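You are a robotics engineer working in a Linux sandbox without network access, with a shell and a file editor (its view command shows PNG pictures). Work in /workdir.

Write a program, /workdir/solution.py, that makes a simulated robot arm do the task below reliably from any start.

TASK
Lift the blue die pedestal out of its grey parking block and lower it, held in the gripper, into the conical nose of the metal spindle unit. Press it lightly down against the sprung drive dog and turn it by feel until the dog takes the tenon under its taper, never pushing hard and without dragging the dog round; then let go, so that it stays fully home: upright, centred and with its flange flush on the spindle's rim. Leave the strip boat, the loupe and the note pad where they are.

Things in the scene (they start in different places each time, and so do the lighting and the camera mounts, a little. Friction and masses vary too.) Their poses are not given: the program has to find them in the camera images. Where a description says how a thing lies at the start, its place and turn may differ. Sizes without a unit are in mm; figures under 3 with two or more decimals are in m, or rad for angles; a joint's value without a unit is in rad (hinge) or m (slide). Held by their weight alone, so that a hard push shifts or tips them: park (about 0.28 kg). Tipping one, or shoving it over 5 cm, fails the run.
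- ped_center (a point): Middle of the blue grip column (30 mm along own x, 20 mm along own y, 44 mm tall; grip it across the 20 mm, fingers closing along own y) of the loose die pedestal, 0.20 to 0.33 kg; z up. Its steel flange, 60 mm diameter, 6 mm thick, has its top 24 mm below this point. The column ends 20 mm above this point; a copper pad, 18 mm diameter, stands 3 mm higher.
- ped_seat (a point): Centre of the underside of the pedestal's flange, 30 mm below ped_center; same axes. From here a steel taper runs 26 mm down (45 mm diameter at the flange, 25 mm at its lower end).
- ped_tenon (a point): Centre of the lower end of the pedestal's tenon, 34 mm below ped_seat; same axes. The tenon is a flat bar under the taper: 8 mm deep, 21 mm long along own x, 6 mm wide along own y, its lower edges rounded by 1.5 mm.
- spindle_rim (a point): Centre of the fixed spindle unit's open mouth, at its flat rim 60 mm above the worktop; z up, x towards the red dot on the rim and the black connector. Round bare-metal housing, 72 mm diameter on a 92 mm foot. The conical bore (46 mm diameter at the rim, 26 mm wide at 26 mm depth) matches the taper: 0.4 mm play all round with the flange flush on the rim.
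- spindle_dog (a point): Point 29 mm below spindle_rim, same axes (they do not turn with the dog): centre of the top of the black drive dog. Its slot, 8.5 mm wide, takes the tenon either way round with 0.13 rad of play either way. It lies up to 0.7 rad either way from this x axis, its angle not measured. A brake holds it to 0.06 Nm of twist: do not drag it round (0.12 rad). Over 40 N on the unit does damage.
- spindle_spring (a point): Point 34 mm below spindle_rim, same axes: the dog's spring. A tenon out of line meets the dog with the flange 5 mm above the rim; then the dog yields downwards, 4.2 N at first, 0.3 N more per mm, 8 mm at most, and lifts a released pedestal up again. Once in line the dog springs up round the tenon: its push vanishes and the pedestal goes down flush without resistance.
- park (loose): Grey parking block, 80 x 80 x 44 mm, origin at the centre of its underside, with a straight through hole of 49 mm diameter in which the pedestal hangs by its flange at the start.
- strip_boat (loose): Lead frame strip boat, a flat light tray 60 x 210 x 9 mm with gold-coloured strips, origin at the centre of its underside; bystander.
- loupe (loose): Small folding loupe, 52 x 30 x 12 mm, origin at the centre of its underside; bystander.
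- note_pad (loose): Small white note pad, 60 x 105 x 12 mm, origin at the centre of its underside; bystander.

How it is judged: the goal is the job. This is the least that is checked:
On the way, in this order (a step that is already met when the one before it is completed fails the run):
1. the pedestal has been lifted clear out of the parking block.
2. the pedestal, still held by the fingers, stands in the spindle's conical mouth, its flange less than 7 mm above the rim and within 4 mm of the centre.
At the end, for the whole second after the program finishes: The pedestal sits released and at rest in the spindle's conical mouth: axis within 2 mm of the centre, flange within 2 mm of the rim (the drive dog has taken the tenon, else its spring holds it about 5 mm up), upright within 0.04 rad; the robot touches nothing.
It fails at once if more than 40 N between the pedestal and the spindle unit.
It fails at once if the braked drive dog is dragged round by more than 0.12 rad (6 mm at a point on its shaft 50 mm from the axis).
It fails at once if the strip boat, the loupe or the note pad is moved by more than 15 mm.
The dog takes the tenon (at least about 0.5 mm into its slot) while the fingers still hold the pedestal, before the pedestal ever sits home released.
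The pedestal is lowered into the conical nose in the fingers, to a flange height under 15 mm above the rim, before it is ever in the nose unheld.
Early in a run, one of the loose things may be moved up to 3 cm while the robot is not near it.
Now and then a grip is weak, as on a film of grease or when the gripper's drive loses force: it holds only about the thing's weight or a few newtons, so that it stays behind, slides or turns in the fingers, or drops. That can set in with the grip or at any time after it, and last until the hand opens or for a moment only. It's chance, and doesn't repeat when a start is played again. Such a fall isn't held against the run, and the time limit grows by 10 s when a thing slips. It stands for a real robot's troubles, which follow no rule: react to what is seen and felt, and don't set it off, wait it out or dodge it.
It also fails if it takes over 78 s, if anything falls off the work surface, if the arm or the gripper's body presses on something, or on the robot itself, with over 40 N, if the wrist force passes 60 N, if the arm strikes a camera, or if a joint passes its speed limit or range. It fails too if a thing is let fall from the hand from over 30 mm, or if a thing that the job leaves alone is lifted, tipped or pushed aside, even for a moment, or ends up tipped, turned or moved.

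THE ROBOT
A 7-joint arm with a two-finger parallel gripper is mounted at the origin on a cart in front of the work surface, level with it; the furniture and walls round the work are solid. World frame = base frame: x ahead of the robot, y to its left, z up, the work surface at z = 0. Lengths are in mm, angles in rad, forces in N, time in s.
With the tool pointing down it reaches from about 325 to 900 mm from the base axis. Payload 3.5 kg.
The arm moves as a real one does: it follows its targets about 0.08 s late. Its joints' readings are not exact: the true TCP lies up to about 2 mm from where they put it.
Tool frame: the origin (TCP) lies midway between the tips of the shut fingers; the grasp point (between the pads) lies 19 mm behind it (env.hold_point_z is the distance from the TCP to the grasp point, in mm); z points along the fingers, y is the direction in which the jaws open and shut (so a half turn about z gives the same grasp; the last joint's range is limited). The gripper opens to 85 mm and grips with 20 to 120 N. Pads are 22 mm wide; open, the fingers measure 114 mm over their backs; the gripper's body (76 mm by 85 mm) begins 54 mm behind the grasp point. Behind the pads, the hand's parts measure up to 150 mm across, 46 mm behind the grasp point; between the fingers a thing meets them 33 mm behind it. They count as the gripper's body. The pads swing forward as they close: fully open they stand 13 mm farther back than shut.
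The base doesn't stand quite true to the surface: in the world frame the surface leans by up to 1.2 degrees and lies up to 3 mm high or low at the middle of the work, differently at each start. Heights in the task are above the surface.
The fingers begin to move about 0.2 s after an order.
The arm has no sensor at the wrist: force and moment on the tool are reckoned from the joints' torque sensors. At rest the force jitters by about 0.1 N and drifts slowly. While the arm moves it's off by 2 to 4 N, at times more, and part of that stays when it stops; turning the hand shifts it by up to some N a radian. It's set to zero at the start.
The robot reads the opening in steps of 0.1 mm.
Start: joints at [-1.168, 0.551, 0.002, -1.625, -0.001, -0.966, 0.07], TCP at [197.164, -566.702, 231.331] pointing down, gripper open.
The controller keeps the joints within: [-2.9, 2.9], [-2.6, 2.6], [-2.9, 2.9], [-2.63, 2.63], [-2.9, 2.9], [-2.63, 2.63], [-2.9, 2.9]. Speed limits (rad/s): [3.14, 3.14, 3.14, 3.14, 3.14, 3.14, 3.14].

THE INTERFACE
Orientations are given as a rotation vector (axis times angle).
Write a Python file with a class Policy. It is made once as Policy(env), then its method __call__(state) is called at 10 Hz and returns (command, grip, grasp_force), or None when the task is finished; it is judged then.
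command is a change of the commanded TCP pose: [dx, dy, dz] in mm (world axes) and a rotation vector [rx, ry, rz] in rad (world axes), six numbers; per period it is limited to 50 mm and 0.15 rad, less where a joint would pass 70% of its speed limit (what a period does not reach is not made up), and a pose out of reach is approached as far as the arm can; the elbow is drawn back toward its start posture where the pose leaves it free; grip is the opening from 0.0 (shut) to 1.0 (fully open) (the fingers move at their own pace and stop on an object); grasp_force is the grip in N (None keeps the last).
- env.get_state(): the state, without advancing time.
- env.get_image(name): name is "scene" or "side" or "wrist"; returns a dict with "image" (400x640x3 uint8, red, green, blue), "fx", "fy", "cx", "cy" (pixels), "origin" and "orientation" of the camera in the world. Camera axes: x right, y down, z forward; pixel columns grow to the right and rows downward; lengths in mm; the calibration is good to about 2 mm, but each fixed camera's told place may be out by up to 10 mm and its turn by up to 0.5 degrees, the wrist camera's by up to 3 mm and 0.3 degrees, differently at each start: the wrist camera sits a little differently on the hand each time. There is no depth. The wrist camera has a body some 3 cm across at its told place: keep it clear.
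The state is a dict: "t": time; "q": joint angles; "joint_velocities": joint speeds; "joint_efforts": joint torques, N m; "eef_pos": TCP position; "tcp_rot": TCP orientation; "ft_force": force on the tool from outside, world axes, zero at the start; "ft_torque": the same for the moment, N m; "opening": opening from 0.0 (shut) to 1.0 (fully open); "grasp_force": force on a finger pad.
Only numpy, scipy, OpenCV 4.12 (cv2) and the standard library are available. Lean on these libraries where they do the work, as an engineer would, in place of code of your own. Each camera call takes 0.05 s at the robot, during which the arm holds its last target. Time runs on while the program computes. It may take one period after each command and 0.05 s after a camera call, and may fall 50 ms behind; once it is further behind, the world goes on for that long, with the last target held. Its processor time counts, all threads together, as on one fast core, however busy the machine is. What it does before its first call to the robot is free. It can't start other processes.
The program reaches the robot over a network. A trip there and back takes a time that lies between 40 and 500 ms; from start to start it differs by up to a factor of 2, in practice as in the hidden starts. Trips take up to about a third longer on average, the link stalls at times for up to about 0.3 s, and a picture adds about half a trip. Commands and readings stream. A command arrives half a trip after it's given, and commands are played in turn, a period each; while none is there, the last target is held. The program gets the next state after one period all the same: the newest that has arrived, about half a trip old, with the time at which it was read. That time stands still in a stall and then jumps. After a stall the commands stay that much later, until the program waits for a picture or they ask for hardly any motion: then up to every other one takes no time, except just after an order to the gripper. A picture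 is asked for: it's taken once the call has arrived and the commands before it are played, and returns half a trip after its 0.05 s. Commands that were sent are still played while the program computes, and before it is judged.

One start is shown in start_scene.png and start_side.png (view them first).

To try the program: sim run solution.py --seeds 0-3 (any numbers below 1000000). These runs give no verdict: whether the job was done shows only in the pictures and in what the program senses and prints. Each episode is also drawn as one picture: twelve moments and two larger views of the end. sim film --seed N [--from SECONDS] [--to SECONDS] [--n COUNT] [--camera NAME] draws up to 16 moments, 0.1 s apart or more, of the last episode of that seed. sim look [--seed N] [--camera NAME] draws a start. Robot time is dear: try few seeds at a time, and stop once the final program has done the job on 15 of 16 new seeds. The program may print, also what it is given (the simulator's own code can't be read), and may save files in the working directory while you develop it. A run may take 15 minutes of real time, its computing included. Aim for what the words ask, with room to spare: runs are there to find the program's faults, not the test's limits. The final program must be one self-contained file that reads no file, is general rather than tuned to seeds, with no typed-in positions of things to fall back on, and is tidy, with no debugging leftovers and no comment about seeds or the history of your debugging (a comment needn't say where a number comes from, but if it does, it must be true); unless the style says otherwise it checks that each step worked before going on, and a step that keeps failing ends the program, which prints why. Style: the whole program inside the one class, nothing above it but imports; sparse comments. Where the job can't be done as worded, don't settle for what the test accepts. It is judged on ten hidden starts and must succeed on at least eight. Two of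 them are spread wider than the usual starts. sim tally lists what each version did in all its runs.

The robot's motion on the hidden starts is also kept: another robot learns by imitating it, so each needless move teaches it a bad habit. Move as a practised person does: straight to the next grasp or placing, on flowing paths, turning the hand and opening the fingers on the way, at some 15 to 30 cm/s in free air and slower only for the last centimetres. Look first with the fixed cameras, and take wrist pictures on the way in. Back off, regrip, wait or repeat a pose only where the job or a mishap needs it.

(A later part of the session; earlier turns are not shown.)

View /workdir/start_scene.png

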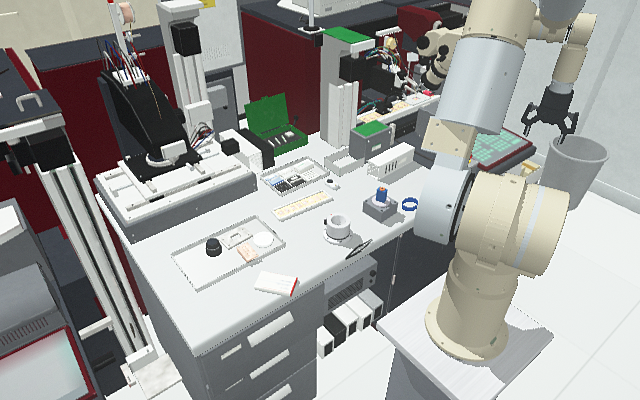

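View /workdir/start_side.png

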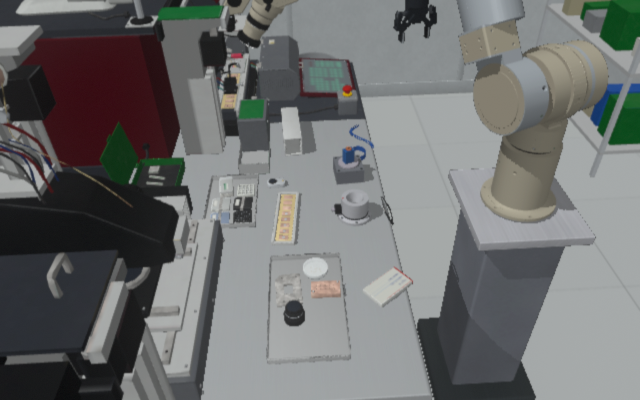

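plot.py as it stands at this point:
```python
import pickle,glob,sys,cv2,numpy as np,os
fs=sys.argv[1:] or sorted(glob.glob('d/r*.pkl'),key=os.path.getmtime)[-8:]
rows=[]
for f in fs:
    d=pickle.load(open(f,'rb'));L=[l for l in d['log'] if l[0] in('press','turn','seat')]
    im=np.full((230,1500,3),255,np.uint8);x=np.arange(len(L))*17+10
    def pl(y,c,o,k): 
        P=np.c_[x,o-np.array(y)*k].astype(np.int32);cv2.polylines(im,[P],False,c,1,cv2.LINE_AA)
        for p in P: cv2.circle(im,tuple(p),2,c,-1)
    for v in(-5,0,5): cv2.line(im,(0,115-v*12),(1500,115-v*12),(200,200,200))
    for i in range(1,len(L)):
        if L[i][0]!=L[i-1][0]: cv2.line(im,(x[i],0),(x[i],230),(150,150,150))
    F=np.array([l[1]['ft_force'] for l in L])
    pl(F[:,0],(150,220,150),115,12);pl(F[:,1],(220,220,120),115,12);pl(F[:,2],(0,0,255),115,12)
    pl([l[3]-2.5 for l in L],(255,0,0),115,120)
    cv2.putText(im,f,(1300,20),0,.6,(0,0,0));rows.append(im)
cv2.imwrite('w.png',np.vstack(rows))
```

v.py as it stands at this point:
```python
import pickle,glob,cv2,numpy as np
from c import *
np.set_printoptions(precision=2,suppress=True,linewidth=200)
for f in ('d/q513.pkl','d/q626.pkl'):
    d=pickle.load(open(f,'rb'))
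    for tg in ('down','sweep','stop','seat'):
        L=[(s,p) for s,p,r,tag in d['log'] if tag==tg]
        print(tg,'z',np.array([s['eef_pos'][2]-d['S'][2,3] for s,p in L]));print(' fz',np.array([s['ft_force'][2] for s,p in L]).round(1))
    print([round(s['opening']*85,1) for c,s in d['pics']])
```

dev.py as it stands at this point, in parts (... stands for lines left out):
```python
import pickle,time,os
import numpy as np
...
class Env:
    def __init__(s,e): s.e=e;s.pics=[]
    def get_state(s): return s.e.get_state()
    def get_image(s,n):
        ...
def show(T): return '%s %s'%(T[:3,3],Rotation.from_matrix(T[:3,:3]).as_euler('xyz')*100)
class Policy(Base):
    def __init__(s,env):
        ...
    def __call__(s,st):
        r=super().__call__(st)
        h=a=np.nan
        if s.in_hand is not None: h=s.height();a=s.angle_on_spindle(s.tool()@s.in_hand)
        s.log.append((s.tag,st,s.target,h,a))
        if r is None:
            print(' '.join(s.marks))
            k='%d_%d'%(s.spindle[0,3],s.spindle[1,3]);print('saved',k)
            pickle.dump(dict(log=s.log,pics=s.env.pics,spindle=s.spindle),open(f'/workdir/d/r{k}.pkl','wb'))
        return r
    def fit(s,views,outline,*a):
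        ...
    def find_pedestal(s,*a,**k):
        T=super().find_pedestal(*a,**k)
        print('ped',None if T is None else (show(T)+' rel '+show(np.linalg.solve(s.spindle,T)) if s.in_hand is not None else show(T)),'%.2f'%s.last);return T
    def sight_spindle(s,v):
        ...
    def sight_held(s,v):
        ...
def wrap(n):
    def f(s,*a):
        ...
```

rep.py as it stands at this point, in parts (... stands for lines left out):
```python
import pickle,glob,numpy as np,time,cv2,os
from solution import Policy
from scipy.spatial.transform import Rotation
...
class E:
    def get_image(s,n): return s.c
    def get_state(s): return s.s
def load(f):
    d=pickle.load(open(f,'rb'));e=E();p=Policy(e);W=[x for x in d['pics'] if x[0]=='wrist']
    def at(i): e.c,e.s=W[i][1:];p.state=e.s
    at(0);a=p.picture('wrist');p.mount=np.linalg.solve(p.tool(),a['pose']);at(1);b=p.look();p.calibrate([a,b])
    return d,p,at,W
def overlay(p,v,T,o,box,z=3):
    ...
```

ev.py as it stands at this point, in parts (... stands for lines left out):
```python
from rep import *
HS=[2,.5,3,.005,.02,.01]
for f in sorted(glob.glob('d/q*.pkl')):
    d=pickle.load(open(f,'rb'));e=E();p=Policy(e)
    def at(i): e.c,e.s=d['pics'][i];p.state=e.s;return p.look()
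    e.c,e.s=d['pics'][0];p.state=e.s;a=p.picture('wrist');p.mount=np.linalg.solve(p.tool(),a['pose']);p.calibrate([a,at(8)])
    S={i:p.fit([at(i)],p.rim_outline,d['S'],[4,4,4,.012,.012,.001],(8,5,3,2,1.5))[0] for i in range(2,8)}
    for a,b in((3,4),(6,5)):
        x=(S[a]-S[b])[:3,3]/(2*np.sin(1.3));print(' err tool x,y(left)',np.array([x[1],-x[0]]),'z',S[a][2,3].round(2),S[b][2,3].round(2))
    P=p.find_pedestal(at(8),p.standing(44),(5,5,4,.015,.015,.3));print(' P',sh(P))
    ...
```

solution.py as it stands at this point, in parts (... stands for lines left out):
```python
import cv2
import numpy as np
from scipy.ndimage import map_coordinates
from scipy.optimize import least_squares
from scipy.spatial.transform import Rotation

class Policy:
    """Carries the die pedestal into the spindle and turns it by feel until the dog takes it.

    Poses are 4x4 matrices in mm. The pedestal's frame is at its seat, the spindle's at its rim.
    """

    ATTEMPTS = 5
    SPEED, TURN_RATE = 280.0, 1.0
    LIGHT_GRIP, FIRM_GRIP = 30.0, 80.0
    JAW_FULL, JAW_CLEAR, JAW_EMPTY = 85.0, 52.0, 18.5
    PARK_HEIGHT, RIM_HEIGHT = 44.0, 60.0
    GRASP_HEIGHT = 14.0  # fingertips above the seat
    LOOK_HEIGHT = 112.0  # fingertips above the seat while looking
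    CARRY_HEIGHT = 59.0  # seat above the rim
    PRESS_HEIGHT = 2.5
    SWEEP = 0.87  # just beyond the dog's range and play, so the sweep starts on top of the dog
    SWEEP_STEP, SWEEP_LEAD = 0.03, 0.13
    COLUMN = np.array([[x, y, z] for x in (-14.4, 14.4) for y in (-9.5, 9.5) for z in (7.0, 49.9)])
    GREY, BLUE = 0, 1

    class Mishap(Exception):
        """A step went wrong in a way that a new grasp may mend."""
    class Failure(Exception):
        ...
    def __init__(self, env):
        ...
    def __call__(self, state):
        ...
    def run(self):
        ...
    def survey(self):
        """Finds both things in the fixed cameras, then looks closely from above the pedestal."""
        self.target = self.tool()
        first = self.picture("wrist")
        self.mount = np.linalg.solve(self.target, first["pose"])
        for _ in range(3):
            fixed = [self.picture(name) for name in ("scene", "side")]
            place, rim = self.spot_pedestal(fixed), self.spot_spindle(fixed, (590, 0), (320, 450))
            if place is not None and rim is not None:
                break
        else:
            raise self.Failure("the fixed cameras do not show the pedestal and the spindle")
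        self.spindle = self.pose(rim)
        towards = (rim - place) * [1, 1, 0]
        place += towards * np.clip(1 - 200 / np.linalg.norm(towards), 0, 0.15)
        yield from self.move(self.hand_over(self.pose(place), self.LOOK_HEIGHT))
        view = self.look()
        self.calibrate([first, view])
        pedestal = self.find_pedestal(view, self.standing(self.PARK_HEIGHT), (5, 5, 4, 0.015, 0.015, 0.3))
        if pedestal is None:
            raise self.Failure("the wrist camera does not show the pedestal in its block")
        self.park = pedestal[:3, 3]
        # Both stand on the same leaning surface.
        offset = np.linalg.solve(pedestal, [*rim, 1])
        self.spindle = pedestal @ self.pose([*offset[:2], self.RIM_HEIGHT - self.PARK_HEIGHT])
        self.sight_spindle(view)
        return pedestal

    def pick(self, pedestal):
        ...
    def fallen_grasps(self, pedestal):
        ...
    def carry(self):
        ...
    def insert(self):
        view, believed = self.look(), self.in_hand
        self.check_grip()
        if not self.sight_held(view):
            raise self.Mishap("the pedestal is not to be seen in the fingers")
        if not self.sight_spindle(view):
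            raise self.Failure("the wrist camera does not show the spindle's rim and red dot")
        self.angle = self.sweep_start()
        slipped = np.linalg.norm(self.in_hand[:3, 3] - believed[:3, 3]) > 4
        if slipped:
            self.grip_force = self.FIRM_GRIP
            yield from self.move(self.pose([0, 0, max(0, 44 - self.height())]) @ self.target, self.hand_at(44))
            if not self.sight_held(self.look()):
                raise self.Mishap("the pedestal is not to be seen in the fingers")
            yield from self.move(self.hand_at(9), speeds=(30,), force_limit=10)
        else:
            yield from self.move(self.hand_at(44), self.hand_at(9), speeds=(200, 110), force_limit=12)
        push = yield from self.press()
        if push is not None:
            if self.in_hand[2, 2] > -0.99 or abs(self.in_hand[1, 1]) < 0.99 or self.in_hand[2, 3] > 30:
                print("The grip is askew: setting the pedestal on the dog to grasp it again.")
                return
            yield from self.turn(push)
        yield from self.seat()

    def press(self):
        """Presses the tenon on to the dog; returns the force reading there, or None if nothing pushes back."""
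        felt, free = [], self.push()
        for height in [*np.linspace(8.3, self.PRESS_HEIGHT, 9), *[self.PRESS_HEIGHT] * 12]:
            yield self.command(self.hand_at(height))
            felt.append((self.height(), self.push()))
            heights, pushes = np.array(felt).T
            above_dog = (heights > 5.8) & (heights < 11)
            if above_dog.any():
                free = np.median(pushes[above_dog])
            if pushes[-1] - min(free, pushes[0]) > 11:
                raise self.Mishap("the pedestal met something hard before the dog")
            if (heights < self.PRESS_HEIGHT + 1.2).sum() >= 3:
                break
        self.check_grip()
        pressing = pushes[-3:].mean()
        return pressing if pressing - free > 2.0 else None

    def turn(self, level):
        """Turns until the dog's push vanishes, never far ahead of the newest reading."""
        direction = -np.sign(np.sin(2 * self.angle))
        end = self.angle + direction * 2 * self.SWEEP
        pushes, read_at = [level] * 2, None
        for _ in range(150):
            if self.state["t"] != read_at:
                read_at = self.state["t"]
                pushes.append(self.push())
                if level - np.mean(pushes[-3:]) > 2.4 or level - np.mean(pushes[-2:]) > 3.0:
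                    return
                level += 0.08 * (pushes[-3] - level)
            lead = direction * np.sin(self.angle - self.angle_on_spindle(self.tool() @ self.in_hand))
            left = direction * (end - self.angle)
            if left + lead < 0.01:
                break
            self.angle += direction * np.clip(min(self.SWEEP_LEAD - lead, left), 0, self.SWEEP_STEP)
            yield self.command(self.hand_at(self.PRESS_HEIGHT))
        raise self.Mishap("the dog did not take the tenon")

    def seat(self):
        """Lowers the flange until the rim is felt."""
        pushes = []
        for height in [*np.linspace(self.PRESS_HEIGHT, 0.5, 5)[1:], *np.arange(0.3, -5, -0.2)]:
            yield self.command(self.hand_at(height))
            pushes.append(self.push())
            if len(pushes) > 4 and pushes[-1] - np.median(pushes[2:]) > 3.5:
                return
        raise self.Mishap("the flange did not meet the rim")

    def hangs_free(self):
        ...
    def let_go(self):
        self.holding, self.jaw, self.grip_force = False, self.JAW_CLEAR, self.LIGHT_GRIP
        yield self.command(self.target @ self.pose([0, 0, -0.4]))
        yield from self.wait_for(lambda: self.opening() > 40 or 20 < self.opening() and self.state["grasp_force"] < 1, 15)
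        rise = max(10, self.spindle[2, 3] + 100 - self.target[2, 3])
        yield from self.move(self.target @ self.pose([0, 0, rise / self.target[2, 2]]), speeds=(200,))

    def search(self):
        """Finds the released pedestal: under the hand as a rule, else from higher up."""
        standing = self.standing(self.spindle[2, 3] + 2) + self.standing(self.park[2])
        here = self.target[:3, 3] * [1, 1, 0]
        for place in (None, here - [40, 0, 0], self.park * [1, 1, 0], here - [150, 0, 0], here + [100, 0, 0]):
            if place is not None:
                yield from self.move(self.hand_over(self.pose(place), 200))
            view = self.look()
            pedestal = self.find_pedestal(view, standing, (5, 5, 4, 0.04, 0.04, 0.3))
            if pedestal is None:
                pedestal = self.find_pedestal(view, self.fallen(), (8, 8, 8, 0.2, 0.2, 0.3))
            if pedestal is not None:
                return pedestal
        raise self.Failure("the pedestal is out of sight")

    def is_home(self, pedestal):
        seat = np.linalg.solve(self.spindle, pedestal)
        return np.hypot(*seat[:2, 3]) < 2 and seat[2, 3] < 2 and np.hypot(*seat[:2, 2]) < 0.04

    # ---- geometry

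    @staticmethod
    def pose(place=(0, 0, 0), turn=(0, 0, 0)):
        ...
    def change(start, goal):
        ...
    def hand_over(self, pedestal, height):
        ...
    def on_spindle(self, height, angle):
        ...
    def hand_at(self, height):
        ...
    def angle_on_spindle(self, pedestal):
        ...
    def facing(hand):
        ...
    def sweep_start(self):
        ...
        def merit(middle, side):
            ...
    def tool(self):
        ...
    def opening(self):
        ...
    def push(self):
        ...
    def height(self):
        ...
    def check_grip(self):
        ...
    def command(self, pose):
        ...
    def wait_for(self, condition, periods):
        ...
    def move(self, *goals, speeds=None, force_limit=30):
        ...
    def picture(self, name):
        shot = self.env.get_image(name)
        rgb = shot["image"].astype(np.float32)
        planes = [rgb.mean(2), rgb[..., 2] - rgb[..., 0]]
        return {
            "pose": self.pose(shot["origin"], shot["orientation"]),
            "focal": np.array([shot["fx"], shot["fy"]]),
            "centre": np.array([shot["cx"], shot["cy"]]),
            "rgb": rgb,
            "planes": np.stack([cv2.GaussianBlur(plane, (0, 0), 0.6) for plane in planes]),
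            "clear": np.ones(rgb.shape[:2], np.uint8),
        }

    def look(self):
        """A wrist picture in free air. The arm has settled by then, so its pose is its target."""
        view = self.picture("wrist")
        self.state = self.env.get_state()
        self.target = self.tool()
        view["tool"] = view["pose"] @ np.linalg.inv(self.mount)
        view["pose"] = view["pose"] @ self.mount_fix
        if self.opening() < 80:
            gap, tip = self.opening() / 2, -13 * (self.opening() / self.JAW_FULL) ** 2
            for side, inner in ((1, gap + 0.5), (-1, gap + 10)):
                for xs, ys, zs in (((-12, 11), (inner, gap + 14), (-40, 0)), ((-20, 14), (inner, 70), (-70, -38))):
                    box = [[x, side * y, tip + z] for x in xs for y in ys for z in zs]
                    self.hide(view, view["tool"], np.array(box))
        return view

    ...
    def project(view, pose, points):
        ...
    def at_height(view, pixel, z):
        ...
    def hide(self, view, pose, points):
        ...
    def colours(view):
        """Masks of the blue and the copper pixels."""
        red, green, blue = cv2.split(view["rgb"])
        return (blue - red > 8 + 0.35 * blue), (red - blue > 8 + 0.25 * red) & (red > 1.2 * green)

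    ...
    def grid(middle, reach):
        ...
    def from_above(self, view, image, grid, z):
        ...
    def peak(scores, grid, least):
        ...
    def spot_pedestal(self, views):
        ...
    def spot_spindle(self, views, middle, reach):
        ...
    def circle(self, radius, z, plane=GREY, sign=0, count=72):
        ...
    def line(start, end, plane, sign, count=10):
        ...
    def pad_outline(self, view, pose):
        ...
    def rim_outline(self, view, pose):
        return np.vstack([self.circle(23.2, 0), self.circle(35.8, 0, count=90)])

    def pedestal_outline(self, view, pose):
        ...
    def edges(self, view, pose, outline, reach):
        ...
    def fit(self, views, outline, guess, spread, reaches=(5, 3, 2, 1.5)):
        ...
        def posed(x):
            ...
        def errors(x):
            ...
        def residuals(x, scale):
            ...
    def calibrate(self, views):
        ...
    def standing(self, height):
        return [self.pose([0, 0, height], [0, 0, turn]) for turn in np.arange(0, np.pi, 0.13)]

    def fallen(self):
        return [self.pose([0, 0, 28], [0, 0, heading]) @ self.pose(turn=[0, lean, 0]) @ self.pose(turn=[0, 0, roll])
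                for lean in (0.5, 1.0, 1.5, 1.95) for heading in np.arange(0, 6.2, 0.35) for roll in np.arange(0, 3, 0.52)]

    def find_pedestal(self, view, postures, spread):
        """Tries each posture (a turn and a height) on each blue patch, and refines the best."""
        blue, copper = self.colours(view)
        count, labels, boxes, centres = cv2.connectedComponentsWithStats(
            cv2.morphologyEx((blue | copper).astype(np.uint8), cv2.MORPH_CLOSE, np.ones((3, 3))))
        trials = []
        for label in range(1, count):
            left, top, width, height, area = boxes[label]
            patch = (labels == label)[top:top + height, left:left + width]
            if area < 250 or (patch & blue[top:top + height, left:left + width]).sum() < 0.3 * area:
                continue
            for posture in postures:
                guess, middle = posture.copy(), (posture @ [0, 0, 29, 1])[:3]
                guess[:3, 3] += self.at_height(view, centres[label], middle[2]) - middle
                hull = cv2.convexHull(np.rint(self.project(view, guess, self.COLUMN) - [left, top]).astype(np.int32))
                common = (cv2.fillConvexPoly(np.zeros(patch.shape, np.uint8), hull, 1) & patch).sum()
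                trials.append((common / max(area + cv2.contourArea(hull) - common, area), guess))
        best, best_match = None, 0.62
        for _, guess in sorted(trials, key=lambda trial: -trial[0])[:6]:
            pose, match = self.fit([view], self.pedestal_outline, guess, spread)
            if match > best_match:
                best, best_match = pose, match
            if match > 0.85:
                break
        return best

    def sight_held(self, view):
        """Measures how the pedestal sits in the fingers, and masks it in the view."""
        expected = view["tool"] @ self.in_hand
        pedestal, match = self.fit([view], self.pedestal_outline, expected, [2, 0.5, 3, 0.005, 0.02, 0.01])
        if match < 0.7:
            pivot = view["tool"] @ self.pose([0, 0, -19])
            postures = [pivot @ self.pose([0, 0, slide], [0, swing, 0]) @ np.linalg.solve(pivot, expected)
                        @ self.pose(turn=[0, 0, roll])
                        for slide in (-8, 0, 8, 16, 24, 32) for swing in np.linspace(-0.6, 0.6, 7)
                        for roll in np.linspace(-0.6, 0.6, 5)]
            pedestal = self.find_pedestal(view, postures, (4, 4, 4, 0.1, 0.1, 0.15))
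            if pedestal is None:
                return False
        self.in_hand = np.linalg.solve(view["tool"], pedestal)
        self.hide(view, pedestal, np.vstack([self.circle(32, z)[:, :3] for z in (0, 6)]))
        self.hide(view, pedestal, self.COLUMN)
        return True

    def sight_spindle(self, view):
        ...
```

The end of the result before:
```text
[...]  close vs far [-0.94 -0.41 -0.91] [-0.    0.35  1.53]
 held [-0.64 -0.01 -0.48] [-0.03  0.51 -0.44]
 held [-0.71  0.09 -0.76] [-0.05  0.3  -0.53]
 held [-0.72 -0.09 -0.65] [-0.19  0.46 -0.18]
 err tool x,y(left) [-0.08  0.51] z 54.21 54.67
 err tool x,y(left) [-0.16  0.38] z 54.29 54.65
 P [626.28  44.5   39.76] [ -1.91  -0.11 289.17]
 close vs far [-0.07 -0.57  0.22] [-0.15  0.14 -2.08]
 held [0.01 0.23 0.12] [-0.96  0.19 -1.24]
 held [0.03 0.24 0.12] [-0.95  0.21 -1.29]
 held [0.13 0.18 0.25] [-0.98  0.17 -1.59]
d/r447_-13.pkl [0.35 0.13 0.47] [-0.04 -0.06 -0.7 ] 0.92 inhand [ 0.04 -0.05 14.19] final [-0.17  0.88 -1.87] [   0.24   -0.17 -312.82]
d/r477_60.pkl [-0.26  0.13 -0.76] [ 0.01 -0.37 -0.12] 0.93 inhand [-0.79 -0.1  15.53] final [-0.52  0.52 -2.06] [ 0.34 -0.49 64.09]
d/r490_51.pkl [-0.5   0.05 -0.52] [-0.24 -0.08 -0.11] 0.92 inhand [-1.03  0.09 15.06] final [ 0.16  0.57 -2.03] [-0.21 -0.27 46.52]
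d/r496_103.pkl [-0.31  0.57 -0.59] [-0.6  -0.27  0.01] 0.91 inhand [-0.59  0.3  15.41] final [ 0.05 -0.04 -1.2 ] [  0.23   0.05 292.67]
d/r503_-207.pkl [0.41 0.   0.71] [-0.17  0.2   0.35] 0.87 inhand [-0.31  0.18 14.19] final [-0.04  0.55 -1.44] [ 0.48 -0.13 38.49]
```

```bash
cd /workdir; python3 - <<'E'
s=open('solution.py').read()
def cut(a,b,new):
    global s
    i=s.index(a);j=s.index(b,i);s=s[:i]+new+s[j:]
def rep(a,b):
    global s
    assert a in s,a
    s=s.replace(a,b)
rep('''        planes = [rgb.mean''','''        sample = rgb[::8, ::8].reshape(-1, 3)
        white = np.median(sample[sample.sum(1) >= np.median(sample.sum(1))], 0)
        rgb *= white.mean() / white
        planes = [rgb.mean''')
rep('''    ATTEMPTS = 5
''','''    HOME = (197.164, -566.702, 231.331)  # the controller's first target, which the readings miss by some mm
    ATTEMPTS = 5
''')
rep('''        self.target = self.tool()
        first = self.picture("wrist")
        self.mount = np.linalg.solve(self.target, first["pose"])
''','''        hand = self.tool()
        self.target = self.hand_over(self.pose(self.HOME, [0, 0, np.arctan2(hand[1, 0], hand[0, 0])]), 0)
        first = self.picture("wrist")
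        self.mount = np.linalg.solve(hand, first["pose"])
''')
rep('''        """A wrist picture in free air. The arm has settled by then, so its pose is its target."""
''','''        """A wrist picture with the fingers masked."""
''')
rep('''        self.target = self.tool()
        view["tool"]''','''        if np.linalg.norm(self.change(self.target, self.tool())[:3]) > 4:
            self.target = self.tool()  # the controller has cut a motion short
        view["tool"]''')
cut("    def press(","    def seat(",'''    def press(self):
        """Presses the tenon on to the dog; returns whether it pushes back."""
        felt, free = [], self.push()
        for height in self.PRESS_HEIGHT + np.r_[np.linspace(5.7, 0.8, 8), 0.3, 0.1, np.zeros(12)]:
            yield self.command(self.hand_at(height))
            felt.append((self.height(), self.push()))
            heights, pushes = np.array(felt).T
            above_dog = (heights > 4.8) & (heights < 11)
            if above_dog.any():
                free = np.percentile(pushes[above_dog], 25)
            if pushes[-1] - min(free, pushes[0]) > 12:
                raise self.Mishap("the pedestal met something hard before the dog")
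            if (heights < self.PRESS_HEIGHT + 0.8).sum() >= 3:
                break
        self.check_grip()
        return pushes[-3:].mean() - free > 1.2

    def turn(self):
        """Turns until the dog's push vanishes, never far ahead of the newest reading."""
        direction = -np.sign(np.sin(2 * self.angle))
        end = self.angle + direction * 2 * self.SWEEP
        level, read_at = self.push(), None
        felt = [(self.PRESS_HEIGHT, level)] * 4
        for _ in range(150):
            if self.state["t"] != read_at:
                read_at = self.state["t"]
                felt.append((self.height(), self.push()))
                heights, pushes = np.array(felt).T
                # The force reading wanders, but freed of the spring the arm also sinks some 0.3 mm.
                drop = np.median(pushes[-9:-2]) - pushes[-2:].mean()
                sink = min(np.median(heights[-9:-2]) - heights[-1], 0.25)
                if drop + 10 * sink > 4.3 or level - pushes[-4:].mean() > 3.6:
                    return
                level += 0.08 * (pushes[-4] - level)
            lead = direction * np.sin(self.angle - self.angle_on_spindle(self.tool() @ self.in_hand))
            left = direction * (end - self.angle)
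            if left + lead < 0.01:
                break
            self.angle += direction * np.clip(min(self.SWEEP_LEAD - lead, left), 0, self.SWEEP_STEP)
            yield self.command(self.hand_at(self.PRESS_HEIGHT))
        raise self.Mishap("the dog did not take the tenon")

''')
rep('''        push = yield from self.press()
        if push is not None:''','''        if (yield from self.press()):''')
rep("self.turn(push)","self.turn()")
open('solution.py','w').write(s)
s=open('dev.py').read()
rep('''            k='%d_%d'%(s.spindle[0,3],s.spindle[1,3]);print('saved',k)
            pickle.dump(dict(log=s.log,pics=s.env.pics,spindle=s.spindle),open(f'/workdir/d/r{k}.pkl','wb'))
        return r
''','''            print('saved',s.save())
        return r
    def save(s):
        k='%d'%(abs(s.env.pics[1][1]['origin'][0])*100)
        pickle.dump(dict(log=s.log,pics=s.env.pics,spindle=s.spindle),open(f'/workdir/d/r{k}.pkl','wb'));return k
''')
rep("        T=super().find_pedestal(*a,**k)\n","        T=super().find_pedestal(*a,**k)\n        if T is None or T[2,2]<.9: print('saved',s.save())\n")
rep("'lat',","'dz',np.round([100*(l[3]-2.5) for l in L[:7]+L[-6:]]).astype(int),'lat',")
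open('dev.py','w').write(s)
E
mkdir old; mv d/r* old/; sim run dev.py --seeds 8-9
```

```text
seed 8: ran (17.7 s, 0.25 s of it while the program computed)
  peaks (forces smoothed over 0.04 s; joint_speed as a share of its limit): {'wrist_N': 10.24, 'joint_speed': 0.18}
  printed:
    ped [529.24  80.76  40.88] [  0.09  -0.42 281.79] 0.98
    spindle True [541.6  -45.3   57.35] [ 0.12  0.45 17.37] 0.98
    held [ 0.23  0.15 -0.57] [ 0.26  0.29 -0.6 ] 0.90
    spindle True [541.66 -45.36  57.97] [ 0.08  0.45 17.94] 0.95
    press 13.3:-3.4 10.0:-0.9 9.1:-2.5 9.1:-1.5 8.4:-1.7 7.4:-0.5 6.6:-1.3 5.9:-2.6 5.1:-1.6 4.4:-1.2 3.7:-2.7 3.4:0.7 3.0:0.9 2.7:0.3
    turn 2.27>2.63 [-0.0, 0.1, 0.5, 1.2, 1.6, 1.5, 1.4, 3.0, 2.3, -0.2, -1.1, -1.1] dz [ 16   9   2 -34 -62 -34 -14 -14  -7  -5 -13 -20 -24] lat [-0.25  0.08] [4.97 0.52]
    seat 2.4:-4.1 2.2:-3.8 1.4:-5.2 0.8:-3.5 0.3:-3.2 0.2:-2.8 0.0:-2.2 -0.2:-2.5 -0.4:-3.0 -0.6:-2.8 -0.8:-3.1 -1.0:-3.1 -1.2:-3.3 -1.4:-1.0 -1.4:0.3
    ped [541.57 -44.93  56.35] [  0.1   -0.56 280.13] rel [-0.01  0.44 -1.62] [ -0.06  -0.12 262.18] 0.92
    The pedestal is home.
    survey@0.0 pick@4.7 carry@7.0 insert@8.5 press@10.2 turn@11.6 seat@12.8 let_go@14.6 search@16.0
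    saved 27564
seed 9: stopped at 26.51 s: the force at the wrist passed 60 N (26.51 s, 0.58 s of it while the program computed)
  peaks (forces smoothed over 0.04 s; joint_speed as a share of its limit): {'wrist_N': 61.0, 'joint_speed': 0.42}
  printed:
    ped [ 480.29 -148.76   41.65] [  0.75  -0.64 300.53] 0.94
    spindle True [451.61  47.59  58.3 ] [-0.49  0.87 17.2 ] 0.97
    Mishap: the pedestal is not between the fingers
    ped [ 478.48 -148.75   41.44] [  0.79  -0.43 300.6 ] rel [  -6.98 -197.96  -17.89] [  0.07   0.25 283.4 ] 0.95
    held [0.39 0.09 0.63] [ 0.42 -0.03 -0.43] 0.90
    spindle True [451.36  47.55  58.61] [-0.53  0.81 16.86] 1.00
    press 15.3:-3.4 11.0:-4.6 9.3:-2.8 9.0:-4.1 8.4:-4.1 7.8:-3.6 7.0:-3.9 6.2:-3.6 5.4:-3.3 4.7:-3.3 4.0:-3.0 3.4:0.5 3.0:0.3 2.7:0.8
    turn 2.27>3.71 [0.9, 0.6, 0.1, 1.3, 0.5, 0.2, -0.1, -0.5, -1.5, 0.3, 1.5, 2.3, 0.9, 1.5, 1.6, -0.8, 2.0, -0.2, 0.3, 0.1, 0.2, -1.6, -0.4, -1.6, 1.6, 0.4, 0.0, -0.5, -0.2, -1.0, -0.9, 1.4, 0.2, -0.5, -0.2, -1.1, -1.1, -0.2, -2.8, -1.0, -2.9, -2.6, -3.3, -3.2, -3.8, -3.2, -4.9, -5.6] dz [ -2 -22 -34 -27 -20  -1   5 -13 -11  -7  -3  -2  -1] lat [-0.02 -0.  ] [-1.88  1.91]
    seat 2.5:-4.4 2.3:-4.3 1.7:-4.7 1.0:-5.1 0.5:-5.2 0.2:-5.3 0.1:-4.9 -0.1:-4.4 -0.3:-5.0 -0.5:-5.3 -0.7:-4.8 -0.9:-4.7 -1.1:-4.1 -1.3:-3.9 -1.4:-1.4
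    saved 26346
    ped None 0.33
    saved 26346
    ped [384.74   7.56  -2.74] [203.89   9.89 234.41] rel [-71.88 -27.91 -62.08] [202.92   9.91 217.45] 0.51
seed 8 drawn, picture: /workdir/pics/film_34_8.png
seed 9 drawn, picture: /workdir/pics/film_34_9.png
2 run
```

```bash
cd /workdir; python3 plot.py; cp w.png w2.png; cat > v.py <<'E'
from rep import *
d,p,at,W=load('d/r26346.pkl');r=[]
for i in(-2,-1):
    at(i);v=p.look();b,c=p.colours(v);m=np.zeros((400,640,3),np.uint8);m[b]=(255,0,0);m[c]=(0,128,255)
    r.append(np.hstack([v['rgb'].clip(0,255).astype(np.uint8)[...,::-1],m]))
cv2.imwrite('w.png',np.vstack(r))
E
python3 v.py
```

View /workdir/w.png

View /workdir/w2.png

```text
Traceback (most recent call last):
  File "/workdir/v.py", line 2, in <module>
    d,p,at,W=load('d/r26346.pkl');r=[]
             ~~~~^^^^^^^^^^^^^^^^
  File "/workdir/rep.py", line 12, in load
    at(0);a=p.picture('wrist');p.mount=np.linalg.solve(p.tool(),a['pose']);at(1);b=p.look();p.calibrate([a,b])
                                                                                   ~~~~~~^^
  File "/workdir/solution.py", line 375, in look
    if np.linalg.norm(self.change(self.target, self.tool())[:3]) > 4:
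                      ~~~~~~~~~~~^^^^^^^^^^^^^^^^^^^^^^^^^^
  File "/workdir/solution.py", line 269, in change
    turn = Rotation.from_matrix(goal[:3, :3] @ start[:3, :3].T).as_rotvec()
                                               ~~~~~^^^^^^^^
TypeError: 'NoneType' object is not subscriptable
```

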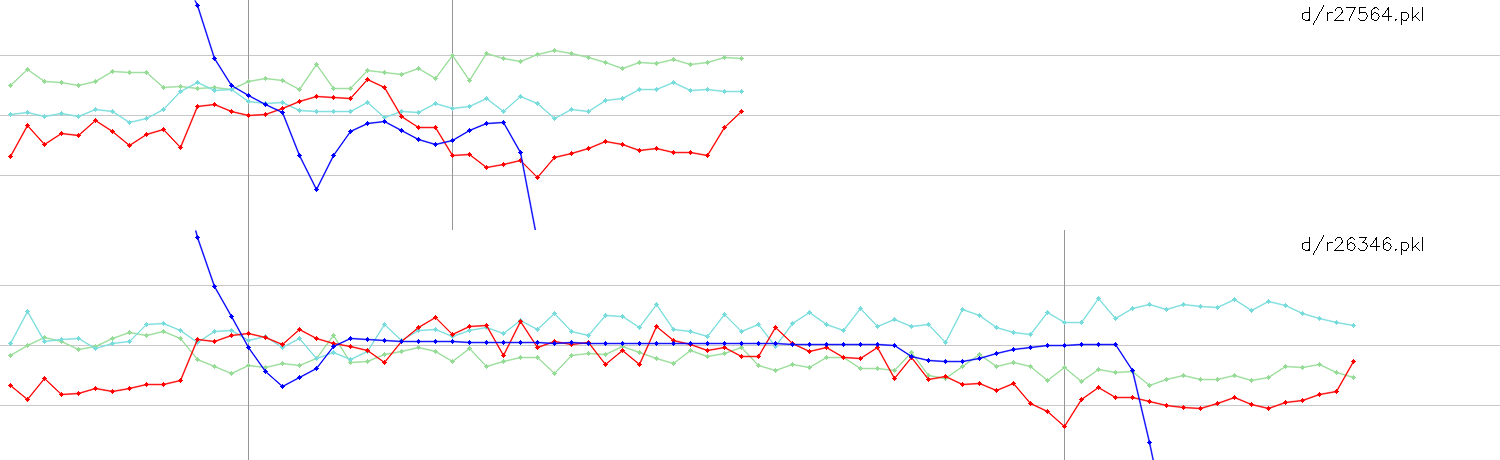

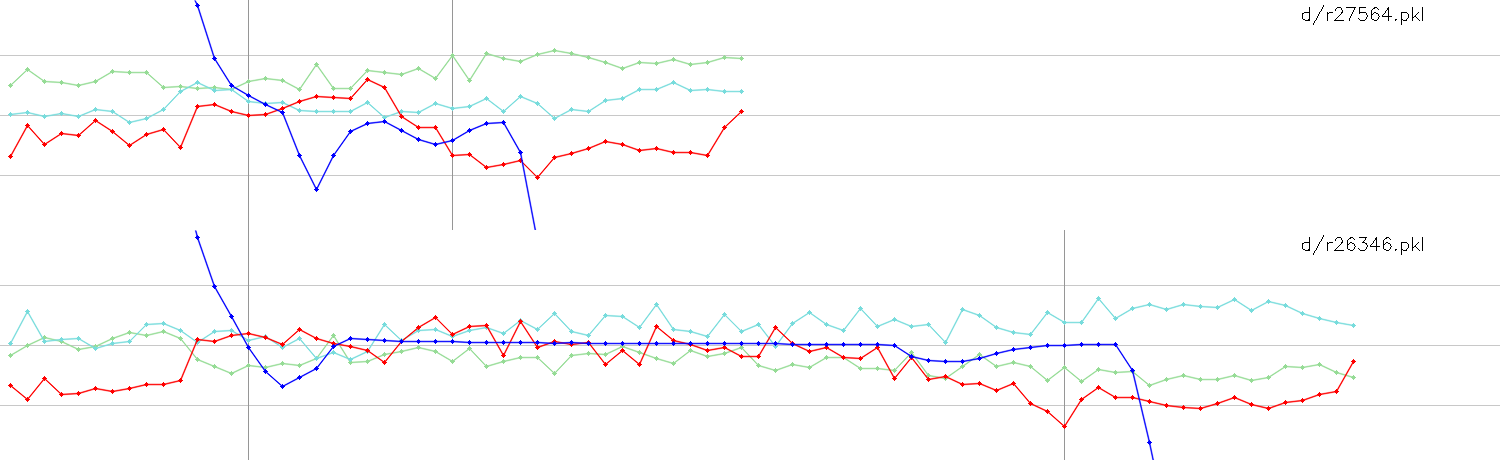

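```bash
cd /workdir; sed -i 's/e=E();p=Policy(e);/e=E();p=Policy(e);p.target=np.eye(4);/' rep.py; sed -i 's/e=E();p=Policy(e)$/e=E();p=Policy(e);p.target=np.eye(4)/' ev.py; python3 v.py
```

View /workdir/w.png

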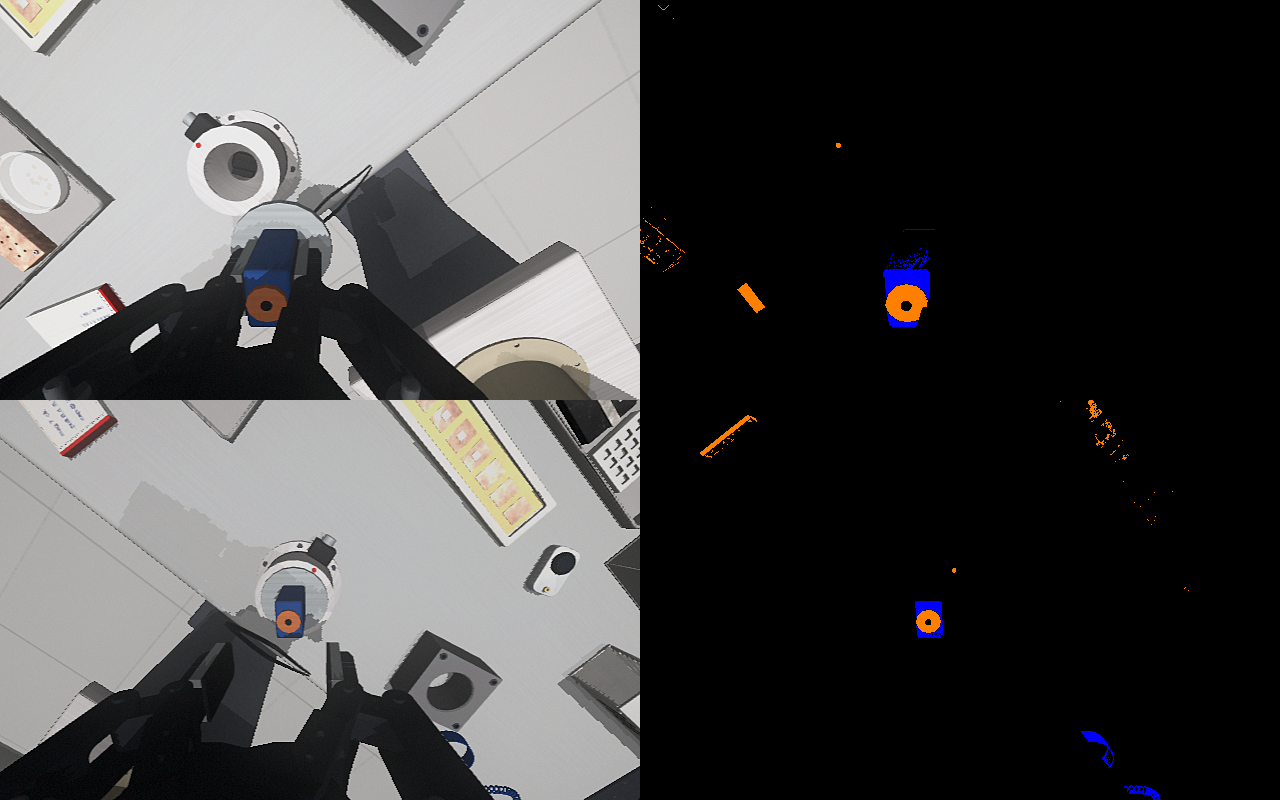

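```bash
cd /workdir; cat > v.py <<'E'
from rep import *
for f in glob.glob('old/r*')+glob.glob('d/r*'):
    d,p,at,W=load(f);at(len(W)-1);v=p.look();T=d['spindle']@p.pose();T[:3,:3]=(v['tool']@p.pose(turn=[np.pi,0,0]))[:3,:3]
    u=p.project(v,T,np.array([[15,0,25.],[0,0,-300]]))[0].astype(int);r,g,b=v['rgb'][u[1]-2:u[1]+3,u[0]-2:u[0]+3].mean((0,1))
    im=v['rgb'];x=(im[...,2]-im[...,0]>6+.2*im[...,2])
    print(f,np.array([r,g,b]),'%.2f'%((b-r-6)/b),x.sum(),p.colours(v)[0].sum())
E
python3 v.py
```

```text
old/r517_-179.pkl [14.31 34.55 67.81] 0.70 1978 1660
old/r477_60.pkl [ 22.3   52.82 107.29] 0.74 2084 1920
old/r447_-13.pkl [ 8.96 21.91 43.96] 0.66 3208 2957
old/r503_-207.pkl [ 9.83 22.72 46.28] 0.66 2542 2052
old/r496_103.pkl [32.48 44.84 71.84] 0.46 1506 1424
old/r507_94.pkl [12.21 28.48 54.59] 0.67 2165 1860
old/r490_51.pkl [12.6  29.65 59.48] 0.69 2542 2289
d/r27564.pkl [ 8.16 20.82 42.21] 0.66 3425 3103
d/r26346.pkl [46.95 52.88 69.17] 0.23 1572 993
```

```bash
cd /workdir; cat > ed.py <<'E'
class F:
    def __init__(s,f='solution.py'): s.f=f;s.s=open(f).read()
    def cut(s,a,b,new):
        i=s.s.index(a);j=s.s.index(b,i);s.s=s.s[:i]+new+s.s[j:]
    def rep(s,a,b):
        assert a in s.s,a
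        s.s=s.s.replace(a,b)
    def save(s): open(s.f,'w').write(s.s)
E
python3 - <<'E'
from ed import F
f=F()
f.rep("(blue - red > 8 + 0.35 * blue)","(blue - red > 7 + 0.18 * blue)")
f.cut("    def find_pedestal","    def sight_held",'''    def find_pedestal(self, view, postures, spread):
        """Pins each posture (a turn and a height) to each copper or blue patch, and refines the best."""
        blue, copper = self.colours(view)
        padded = np.pad(blue, 80)
        for mask, anchor, least in ((copper, 53, 50), (blue, 29, 250)):
            _, _, boxes, centres = cv2.connectedComponentsWithStats(mask.astype(np.uint8))
            trials = []
            for centre in centres[1:][boxes[1:, cv2.CC_STAT_AREA] >= least]:
                left, top = centre.astype(int)
                window = padded[top:top + 160, left:left + 160]
                if window.sum() < 100:
                    continue
                for posture in postures:
                    guess, point = posture.copy(), posture[:3] @ [0, 0, anchor, 1]
                    guess[:3, 3] += self.at_height(view, centre, point[2]) - point
                    corners = self.project(view, guess, self.COLUMN) - [left - 80, top - 80]
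                    hull = cv2.convexHull(np.rint(corners).astype(np.int32))
                    shape = cv2.fillConvexPoly(np.zeros(window.shape, np.uint8), hull, 1)
                    trials.append((np.count_nonzero(shape & window) / np.count_nonzero(shape | window), guess))
            best, best_match = None, 0.68
            for _, guess in sorted(trials, key=lambda trial: -trial[0])[:8]:
                pose, match = self.fit([view], self.pedestal_outline, guess, spread)
                if match > 0.85:
                    return pose
                if match > best_match:
                    best, best_match = pose, match
            if best is not None:
                return best
        return None

''')
f.rep('''                sink = min(np.median(heights[-9:-2]) - heights[-1], 0.25)
                if drop + 10 * sink > 4.3 or level - pushes[-4:].mean() > 3.6:''','''                sink = (np.median(heights[-7:-2]) - heights[-1]) / (0.025 + np.std(heights[-7:-2]))
                if drop + np.clip(sink, 0, 3 if len(felt) > 12 else 1.5) > 4.1 or level - pushes[-4:].mean() > 3.4:''')
f.rep("the arm also sinks some 0.3 mm","the arm also sinks a little")
f.rep("SWEEP = 0.87","SWEEP = 0.92")
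f.rep("end = self.angle + direction * 2 * self.SWEEP","end = self.angle + direction * (self.SWEEP + 0.78)")
f.rep("self.circle(23.2, 0), self.circle(35.8, 0, count=90)","self.circle(23.2, 0.6), self.circle(35.8, 0.6, count=90)")
f.cut("    def search","    def is_home",'''    def search(self):
        """Finds the released pedestal: under the hand as a rule, else from higher up and then closely."""
        pedestal = self.sight_loose(self.look())
        here = self.target[:3, 3] * [1, 1, 0]
        for place in (here - [40, 0, 0], self.park * [1, 1, 0], here - [150, 0, 0], here + [100, 0, 0]):
            if pedestal is not None:
                break
            yield from self.move(self.hand_over(self.pose(place), 200))
            pedestal = self.sight_loose(self.look())
        if pedestal is not None and np.linalg.norm(pedestal[:3, 3] - self.target[:3, 3]) > 150:
            yield from self.move(self.hand_over(self.pose([*pedestal[:2, 3], 0]), 140))
            pedestal = self.sight_loose(self.look())
        if pedestal is None:
            raise self.Failure("the pedestal is out of sight")
        return pedestal

''')
f.rep("    def sight_held",'''    def sight_loose(self, view):
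        standing = self.standing(self.spindle[2, 3] + 2) + self.standing(self.park[2])
        pedestal = self.find_pedestal(view, standing, (5, 5, 4, 0.04, 0.04, 0.3))
        if pedestal is None:
            pedestal = self.find_pedestal(view, self.fallen(), (8, 8, 8, 0.2, 0.2, 0.3))
        above_surface = pedestal is not None and np.linalg.solve(self.spindle, pedestal)[2, 3] > 12 - self.RIM_HEIGHT
        return pedestal if above_surface else None

    def sight_held''')
f.save()
E
cat > v.py <<'E'
from rep import *
for f in glob.glob('old/r*')+glob.glob('d/r*'):
    d,p,at,W=load(f);at(len(W)-1);v=p.look();p.spindle=d['spindle'];p.park=[0,0,44];t=time.time();T=p.sight_loose(v);t=time.time()-t
    e=p.env;vs=[]
    for n,c,s in d['pics'][1:3]: e.c=c;vs.append(p.picture(n))
    at(1);P=p.find_pedestal(p.look(),p.standing(44),(5,5,4,.015,.015,.3))
    print(f,sh(np.linalg.solve(p.spindle,T)),round(t,2),p.spot_pedestal(vs)-P[:3,3],p.spot_spindle(vs,(590,0),(320,450))-p.spindle[:3,3])
# replay of the detector
for f in glob.glob('old/r*')+glob.glob('d/r*'):
    L=[(l[3],l[1]['ft_force'][2]) for l in pickle.load(open(f,'rb'))['log'] if l[0] in('turn','seat')];n=sum(l[0]=='turn' for l in pickle.load(open(f,'rb'))['log'])
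    if not n: continue
    felt=[L[0]]*4;sc=[]
    for l in L[:n+2]:
        felt.append(l);h,F=np.array(felt).T
        sc.append(np.median(F[-9:-2])-F[-2:].mean()+np.clip((np.median(h[-7:-2])-h[-1])/(.025+np.std(h[-7:-2])),0,3 if len(felt)>12 else 1.5))
    print(f,n,np.round(sc,1).tolist())
E
python3 v.py
```

```text
old/r517_-179.pkl [ 0.27  0.62 -1.41] [-0.11  0.22 39.39] 0.02 [-2.01  7.73  2.23] [1.49 9.54 1.27]
old/r477_60.pkl [-0.53  0.51 -2.12] [ 0.34 -0.5  64.14] 0.01 [-0.33 -1.6   4.92] [4.56 0.29 4.98]
old/r447_-13.pkl [-0.17  0.88 -1.87] [   0.23   -0.17 -312.85] 0.01 [-11.02   9.71   6.24] [-5.81  6.47  2.04]
old/r503_-207.pkl [ 0.01  0.52 -1.27] [ 0.41 -0.08 38.4 ] 0.02 [ 5.02 -2.36  0.83] [ 8.34 -0.27 -0.11]
old/r496_103.pkl [ 0.07 -0.05 -1.16] [  0.23   0.05 292.66] 0.01 [-9.02 -7.13  2.83] [-2.32 -6.42  0.37]
old/r507_94.pkl [ 0.08  0.43 -2.03] [ -0.07  -0.09 271.59] 0.01 [ 3.8  -9.14  1.05] [ 4.29 -2.3   1.13]
old/r490_51.pkl [ 0.16  0.58 -2.04] [-0.2  -0.26 46.44] 0.01 [-3.81 21.47  5.66] [ 0.54 20.1   2.38]
d/r27564.pkl [ 0.15  0.54 -1.4 ] [ -0.08  -0.16 262.  ] 0.02 [  0.78 -14.96   3.2 ] [  7.5  -16.55   2.03]
d/r26346.pkl [ 0.44  0.77 -1.54] [ 0.47  0.05 55.21] 0.1 [-2.28 15.5   2.43] [ 1.93 17.82  1.39]
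old/r517_-179.pkl 17 [0.0, 0.8, -0.5, -0.5, -0.8, -1.5, -1.9, -1.0, 1.0, 0.6, 0.1, 0.1, -0.2, 0.2, 0.7, -0.7, 4.7, 8.0, 7.7]
old/r447_-13.pkl 29 [0.0, -0.2, -0.4, -0.7, -0.5, -0.3, -0.8, -0.6, 0.7, 1.5, 0.1, 0.1, 0.7, 1.3, 1.7, 1.0, -0.0, 1.4, 1.2, 0.4, 0.3, 0.4, 0.3, -0.2, -0.4, -0.2, -0.4, -0.2, 3.6, 7.2, 7.6]
old/r503_-207.pkl 43 [0.0, 1.5, 1.3, 2.0, 2.4, 1.2, 1.8, 1.6, 0.5, 0.3, 0.6, -1.3, -1.8, -0.8, 0.9, 1.2, 0.7, 0.9, 1.1, 1.3, 0.3, -0.4, 0.1, -0.5, -1.0, -1.1, -1.1, 0.1, 0.4, 1.2, 0.9, 0.2, -1.1, -1.4, -1.4, -0.9, -1.2, -0.4, 1.7, 1.6, 2.5, 2.9, 4.6, 7.3, 6.8]
old/r496_103.pkl 20 [0.0, 1.3, 0.5, -0.2, -0.4, -1.4, -0.6, 0.4, 0.3, 0.7, 1.0, 0.3, 0.7, 1.2, 1.3, 1.9, 1.0, 0.5, 1.2, 2.7, 3.2, 1.2]
old/r507_94.pkl 15 [0.0, 1.5, 1.4, 1.6, 1.3, 1.0, 1.5, 1.3, 1.4, 2.1, 1.7, 1.4, 0.7, 0.0, 4.7, 7.0, 5.5]
old/r490_51.pkl 13 [0.0, 0.0, -0.1, -1.6, -2.2, -0.8, 1.4, 1.9, -0.3, -1.5, -0.8, 1.1, 6.9, 7.5, 5.6]
d/r27564.pkl 12 [0.0, 1.5, 1.2, 0.6, 0.1, -0.0, -0.9, -1.6, -1.4, 0.3, 2.4, 3.5, 4.7, 4.7]
d/r26346.pkl 48 [0.0, 1.6, 2.1, 1.8, 1.1, 0.6, 0.9, 0.9, 1.5, 0.7, -0.8, -1.6, -1.2, -0.8, -0.9, 0.7, 1.2, 0.7, 1.7, 1.4, 0.9, 1.2, 1.4, 1.2, 0.2, -1.2, -0.2, 0.4, 0.5, 0.3, 0.8, -0.4, -0.9, 0.1, 0.4, 0.4, 1.0, 0.2, 1.3, 4.7, 4.4, 3.9, 3.5, 2.3, 0.9, 0.7, 1.1, 2.0, 2.9, 2.3]
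```

```bash
cd /workdir; python3 - <<'E'
from ed import F
f=F()
f.cut("    def turn(","    def seat(",'''    def turn(self):
        """Turns until the dog's push vanishes, never far ahead of the newest reading."""
        direction = -np.sign(np.sin(2 * self.angle))
        end = self.angle + direction * (self.SWEEP + 0.78)
        level, read_at, doubts = self.push(), None, 0
        felt = [(self.PRESS_HEIGHT, level)] * 5
        for _ in range(150):
            if self.state["t"] != read_at:
                read_at = self.state["t"]
                felt.append((self.height(), self.push()))
                doubts += doubts > 0 or self.relief(felt, 2) > 3.3
                if doubts > 3:
                    if self.relief(felt, 5) > 3.0:
                        return
                    doubts = 0
                if level - np.mean(felt[-4:], 0)[1] > 3.4:
                    return
                level += 0.08 * (felt[-4][1] - level)
            lead = direction * np.sin(self.angle - self.angle_on_spindle(self.tool() @ self.in_hand))
            left = direction * (end - self.angle)
            if not doubts:
                if left + lead < 0.01:
                    break
                self.angle += direction * np.clip(min(self.SWEEP_LEAD - lead, left), 0, self.SWEEP_STEP)
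            yield self.command(self.hand_at(self.PRESS_HEIGHT))
        raise self.Mishap("the dog did not take the tenon")

    @staticmethod
    def relief(felt, recent):
        """Evidence that the spring let go within the recent readings: the push drops and the arm sinks."""
        before, after = np.array(felt[-recent - 6:-recent]), np.array(felt[-min(recent, 4):])
        height, push = np.median(before, 0)
        sink = (height - after[:, 0].min()) / (0.025 + before[:, 0].std())
        settled = len(felt) - recent > 11
        return push - after[:, 1].mean() + np.clip(sink, 0, 3 if settled else 1.2)

''')
f.save()
E
cat > drop.py <<'E'
import numpy as np
ns={};exec(open('/workdir/dev.py').read(),ns)
class Policy(ns['Policy']):
    n=0
    def __call__(s,st):
        r=super().__call__(st)
        if r is not None and (s.tag=='carry' or s.n):
            s.n+=1
            if s.n==1: s.k=7+int(s.env.pics[1][1]['origin'][0]*100)%5
            if s.k<=s.n<s.k+3: r=(r[0],.30,r[2])
        return r
E
sim run drop.py --seeds 20-23
```

```text
seed 20: ran (16.02 s, 0.32 s of it while the program computed)
  peaks (forces smoothed over 0.04 s; joint_speed as a share of its limit): {'wrist_N': 6.75, 'joint_speed': 0.22}
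  printed:
    ped [416.   152.51  40.21] [  1.05   1.21 304.72] 0.97
    spindle False [419.25 155.17  56.22] [  1.05   1.21 304.72] 0.31
    Mishap: the pedestal is not between the fingers
    ped [417.34 153.71  40.11] [  0.87   1.49 294.7 ] rel [  1.96   1.46 -16.1 ] [ -0.06   0.18 -10.02] 0.96
    held [-0.57  0.25 -0.8 ] [ 0.38 -0.23  0.52] 0.90
    spindle False [419.25 155.17  56.22] [  1.05   1.21 304.72] 0.47
    Stopped: the wrist camera does not show the spindle's rim and red dot
    survey@0.0 pick@4.7 carry@6.9 insert@8.2 let_go@8.9 search@10.2 pick@10.6 carry@12.9 insert@14.2
    saved 29114
seed 21: stopped at 22.04 s: the arm or the gripper's body pressed on something with over 40 N (arm wrist2 on bonder_c2) (22.04 s, 2.6 s of it while the program computed)
  peaks (forces smoothed over 0.04 s; joint_speed as a share of its limit): {'wrist_N': 8.8, 'joint_speed': 0.32}
  printed:
    ped [546.07   5.77  42.38] [  1.49  -0.84 290.  ] 0.97
    spindle True [ 539.6  -143.73   60.29] [ -1.39   0.99 -19.96] 0.85
    Mishap: the pedestal is not between the fingers
    saved 25766
    ped None 0.29
    saved 25766
    ped None 0.39
    saved 25766
    ped None 0.20
    saved 25766
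    ped None 0.37
    saved 25766
    ped None 0.23
    saved 25766
    ped None 0.36
    saved 25766
    ped None 0.28
    saved 25766
    ped None 0.23
    saved 25766
    ped None 0.24
    saved 25766
    ped [606.38 -65.05  25.64] [208.86  79.48 136.86] rel [ 50.19  90.82 -32.9 ] [207.46  78.09 155.82] 0.86
    saved 25766
    ped None 0.45
    saved 25766
    ped [605.33 -65.16  13.89] [188.12 -40.98  83.33] rel [ 49.31  90.68 -44.66] [187.96 -42.68 103.35] 0.51
seed 22: ran (21.71 s, 2.05 s of it while the program computed)
  peaks (forces smoothed over 0.04 s; joint_speed as a share of its limit): {'wrist_N': 5.05, 'joint_speed': 0.22}
  printed:
    ped [ 502.33 -193.64   40.91] [-0.45  0.26 19.28] 0.97
    spindle False [536.98 106.98  55.39] [-0.45  0.26 19.28] 0.96
    Mishap: the pedestal is not between the fingers
    saved 28368
    ped None 0.26
    saved 28368
    ped None 0.33
    saved 28368
    ped None 0.25
    saved 28368
    ped None 0.47
    saved 28368
    ped None 0.35
    saved 28368
    ped None 0.35
    saved 28368
    ped None 0.37
    saved 28368
    ped None 0.38
    saved 28368
    ped None 0.32
    saved 28368
    ped None 0.40
    Stopped: the pedestal is out of sight
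    survey@0.0 pick@4.6 carry@7.0 let_go@9.3 search@10.7
    saved 28368
seed 23: ran (38.74 s, 1.02 s of it while the program computed)
  peaks (forces smoothed over 0.04 s; joint_speed as a share of its limit): {'wrist_N': 10.05, 'joint_speed': 0.67}
  printed:
    ped [418.55 154.52  42.39] [  0.4    0.75 261.93] 0.97
    spindle False [628.92 -91.99  61.13] [  0.4    0.75 261.93] 0.00
    Mishap: the pedestal is not between the fingers
    saved 28164
    ped None 0.18
    saved 28164
    ped [464.04  51.5   20.06] [ 66.88  22.58 -52.15] rel [214.78 -42.28 -39.28] [  67.3    23.33 -313.99] 0.41
    saved 28164
    ped None 0.29
    saved 28164
    ped [465.38  54.43  21.95] [ 96.24 -16.42 -57.38] rel [215.06 -45.48 -37.38] [ 96.61 -15.65 308.95] 0.92
    held [-1.33  0.89  1.22] [1.02 3.33 0.15] 0.82
    spindle True [624.71 -89.5   62.55] [ -0.68  -0.57 -25.17] 0.93
    press 13.1:-1.9 10.2:-0.8 9.6:-1.6 9.5:-0.5 8.6:-0.9 7.7:-1.8 6.8:-1.4 6.1:-1.2 5.4:-0.8 4.9:1.8 4.7:3.4 4.1:4.7 3.5:4.2 3.2:4.3 3.1:4.2
    The grip is askew: setting the pedestal on the dog to grasp it again.
    ped [627.01 -88.63  67.5 ] [  3.05   0.85 195.32] rel [2.04 1.38 4.94] [  3.1   -0.04 220.49] 0.92
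    held [ 0.35  0.12 -3.49] [ 0.09  0.47 -0.55] 0.92
    spindle True [626.39 -87.6   62.33] [ -0.66  -0.67 -22.55] 0.96
    press 12.9:-3.2 10.1:-2.1 9.6:-2.7 9.4:-2.2 8.7:-2.1 7.8:-1.5 6.9:-1.7 6.2:-0.7 5.4:-0.3 4.7:0.6 4.5:3.5 3.9:2.2 3.4:2.0 3.2:1.7 3.0:1.7
    turn 2.22>2.94 [1.8, 1.6, 1.0, 2.3, 1.7, 1.0, 2.1, 1.0, 2.0, 2.2, 1.5, 1.8, -0.4, 2.2, 1.5, 0.7, -0.3, 2.1, 0.4, 1.1, 2.8, 1.2, 0.5, -1.1, -1.2, -1.9, -3.5] dz [ 40  26  14 -14   0  23  31  39  42  45  31   5 -17] lat [ 0.31 -0.21] [-2.66  3.29]
    seat 2.5:-3.4 2.9:-3.1 3.4:-3.4 3.0:-2.6 2.2:-2.7 1.5:-2.7 1.0:-2.3 0.7:-1.8 0.6:-1.6 0.4:-1.5 0.2:-1.5 -0.0:-1.3 -0.2:-1.9 -0.2:0.2
    ped [626.21 -87.48  60.91] [  0.71   1.22 271.62] rel [-0.21  0.08 -1.42] [  0.2    0.43 294.17] 0.89
    The pedestal is home.
    survey@0.0 pick@4.5 carry@7.1 let_go@8.9 search@10.2 pick@12.2 carry@16.3 insert@18.5 press@20.4 let_go@21.9 search@23.3 pick@23.6 carry@27.2 insert@28.4 press@30.1 turn@31.6 seat@34.2 let_go@35.6 search@37.0
    saved 28164
seed 20 drawn, picture: /workdir/pics/film_38_20.png
seed 21 drawn, picture: /workdir/pics/film_38_21.png
seed 22 drawn, picture: /workdir/pics/film_38_22.png
seed 23 drawn, picture: /workdir/pics/film_38_23.png
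4 run
```

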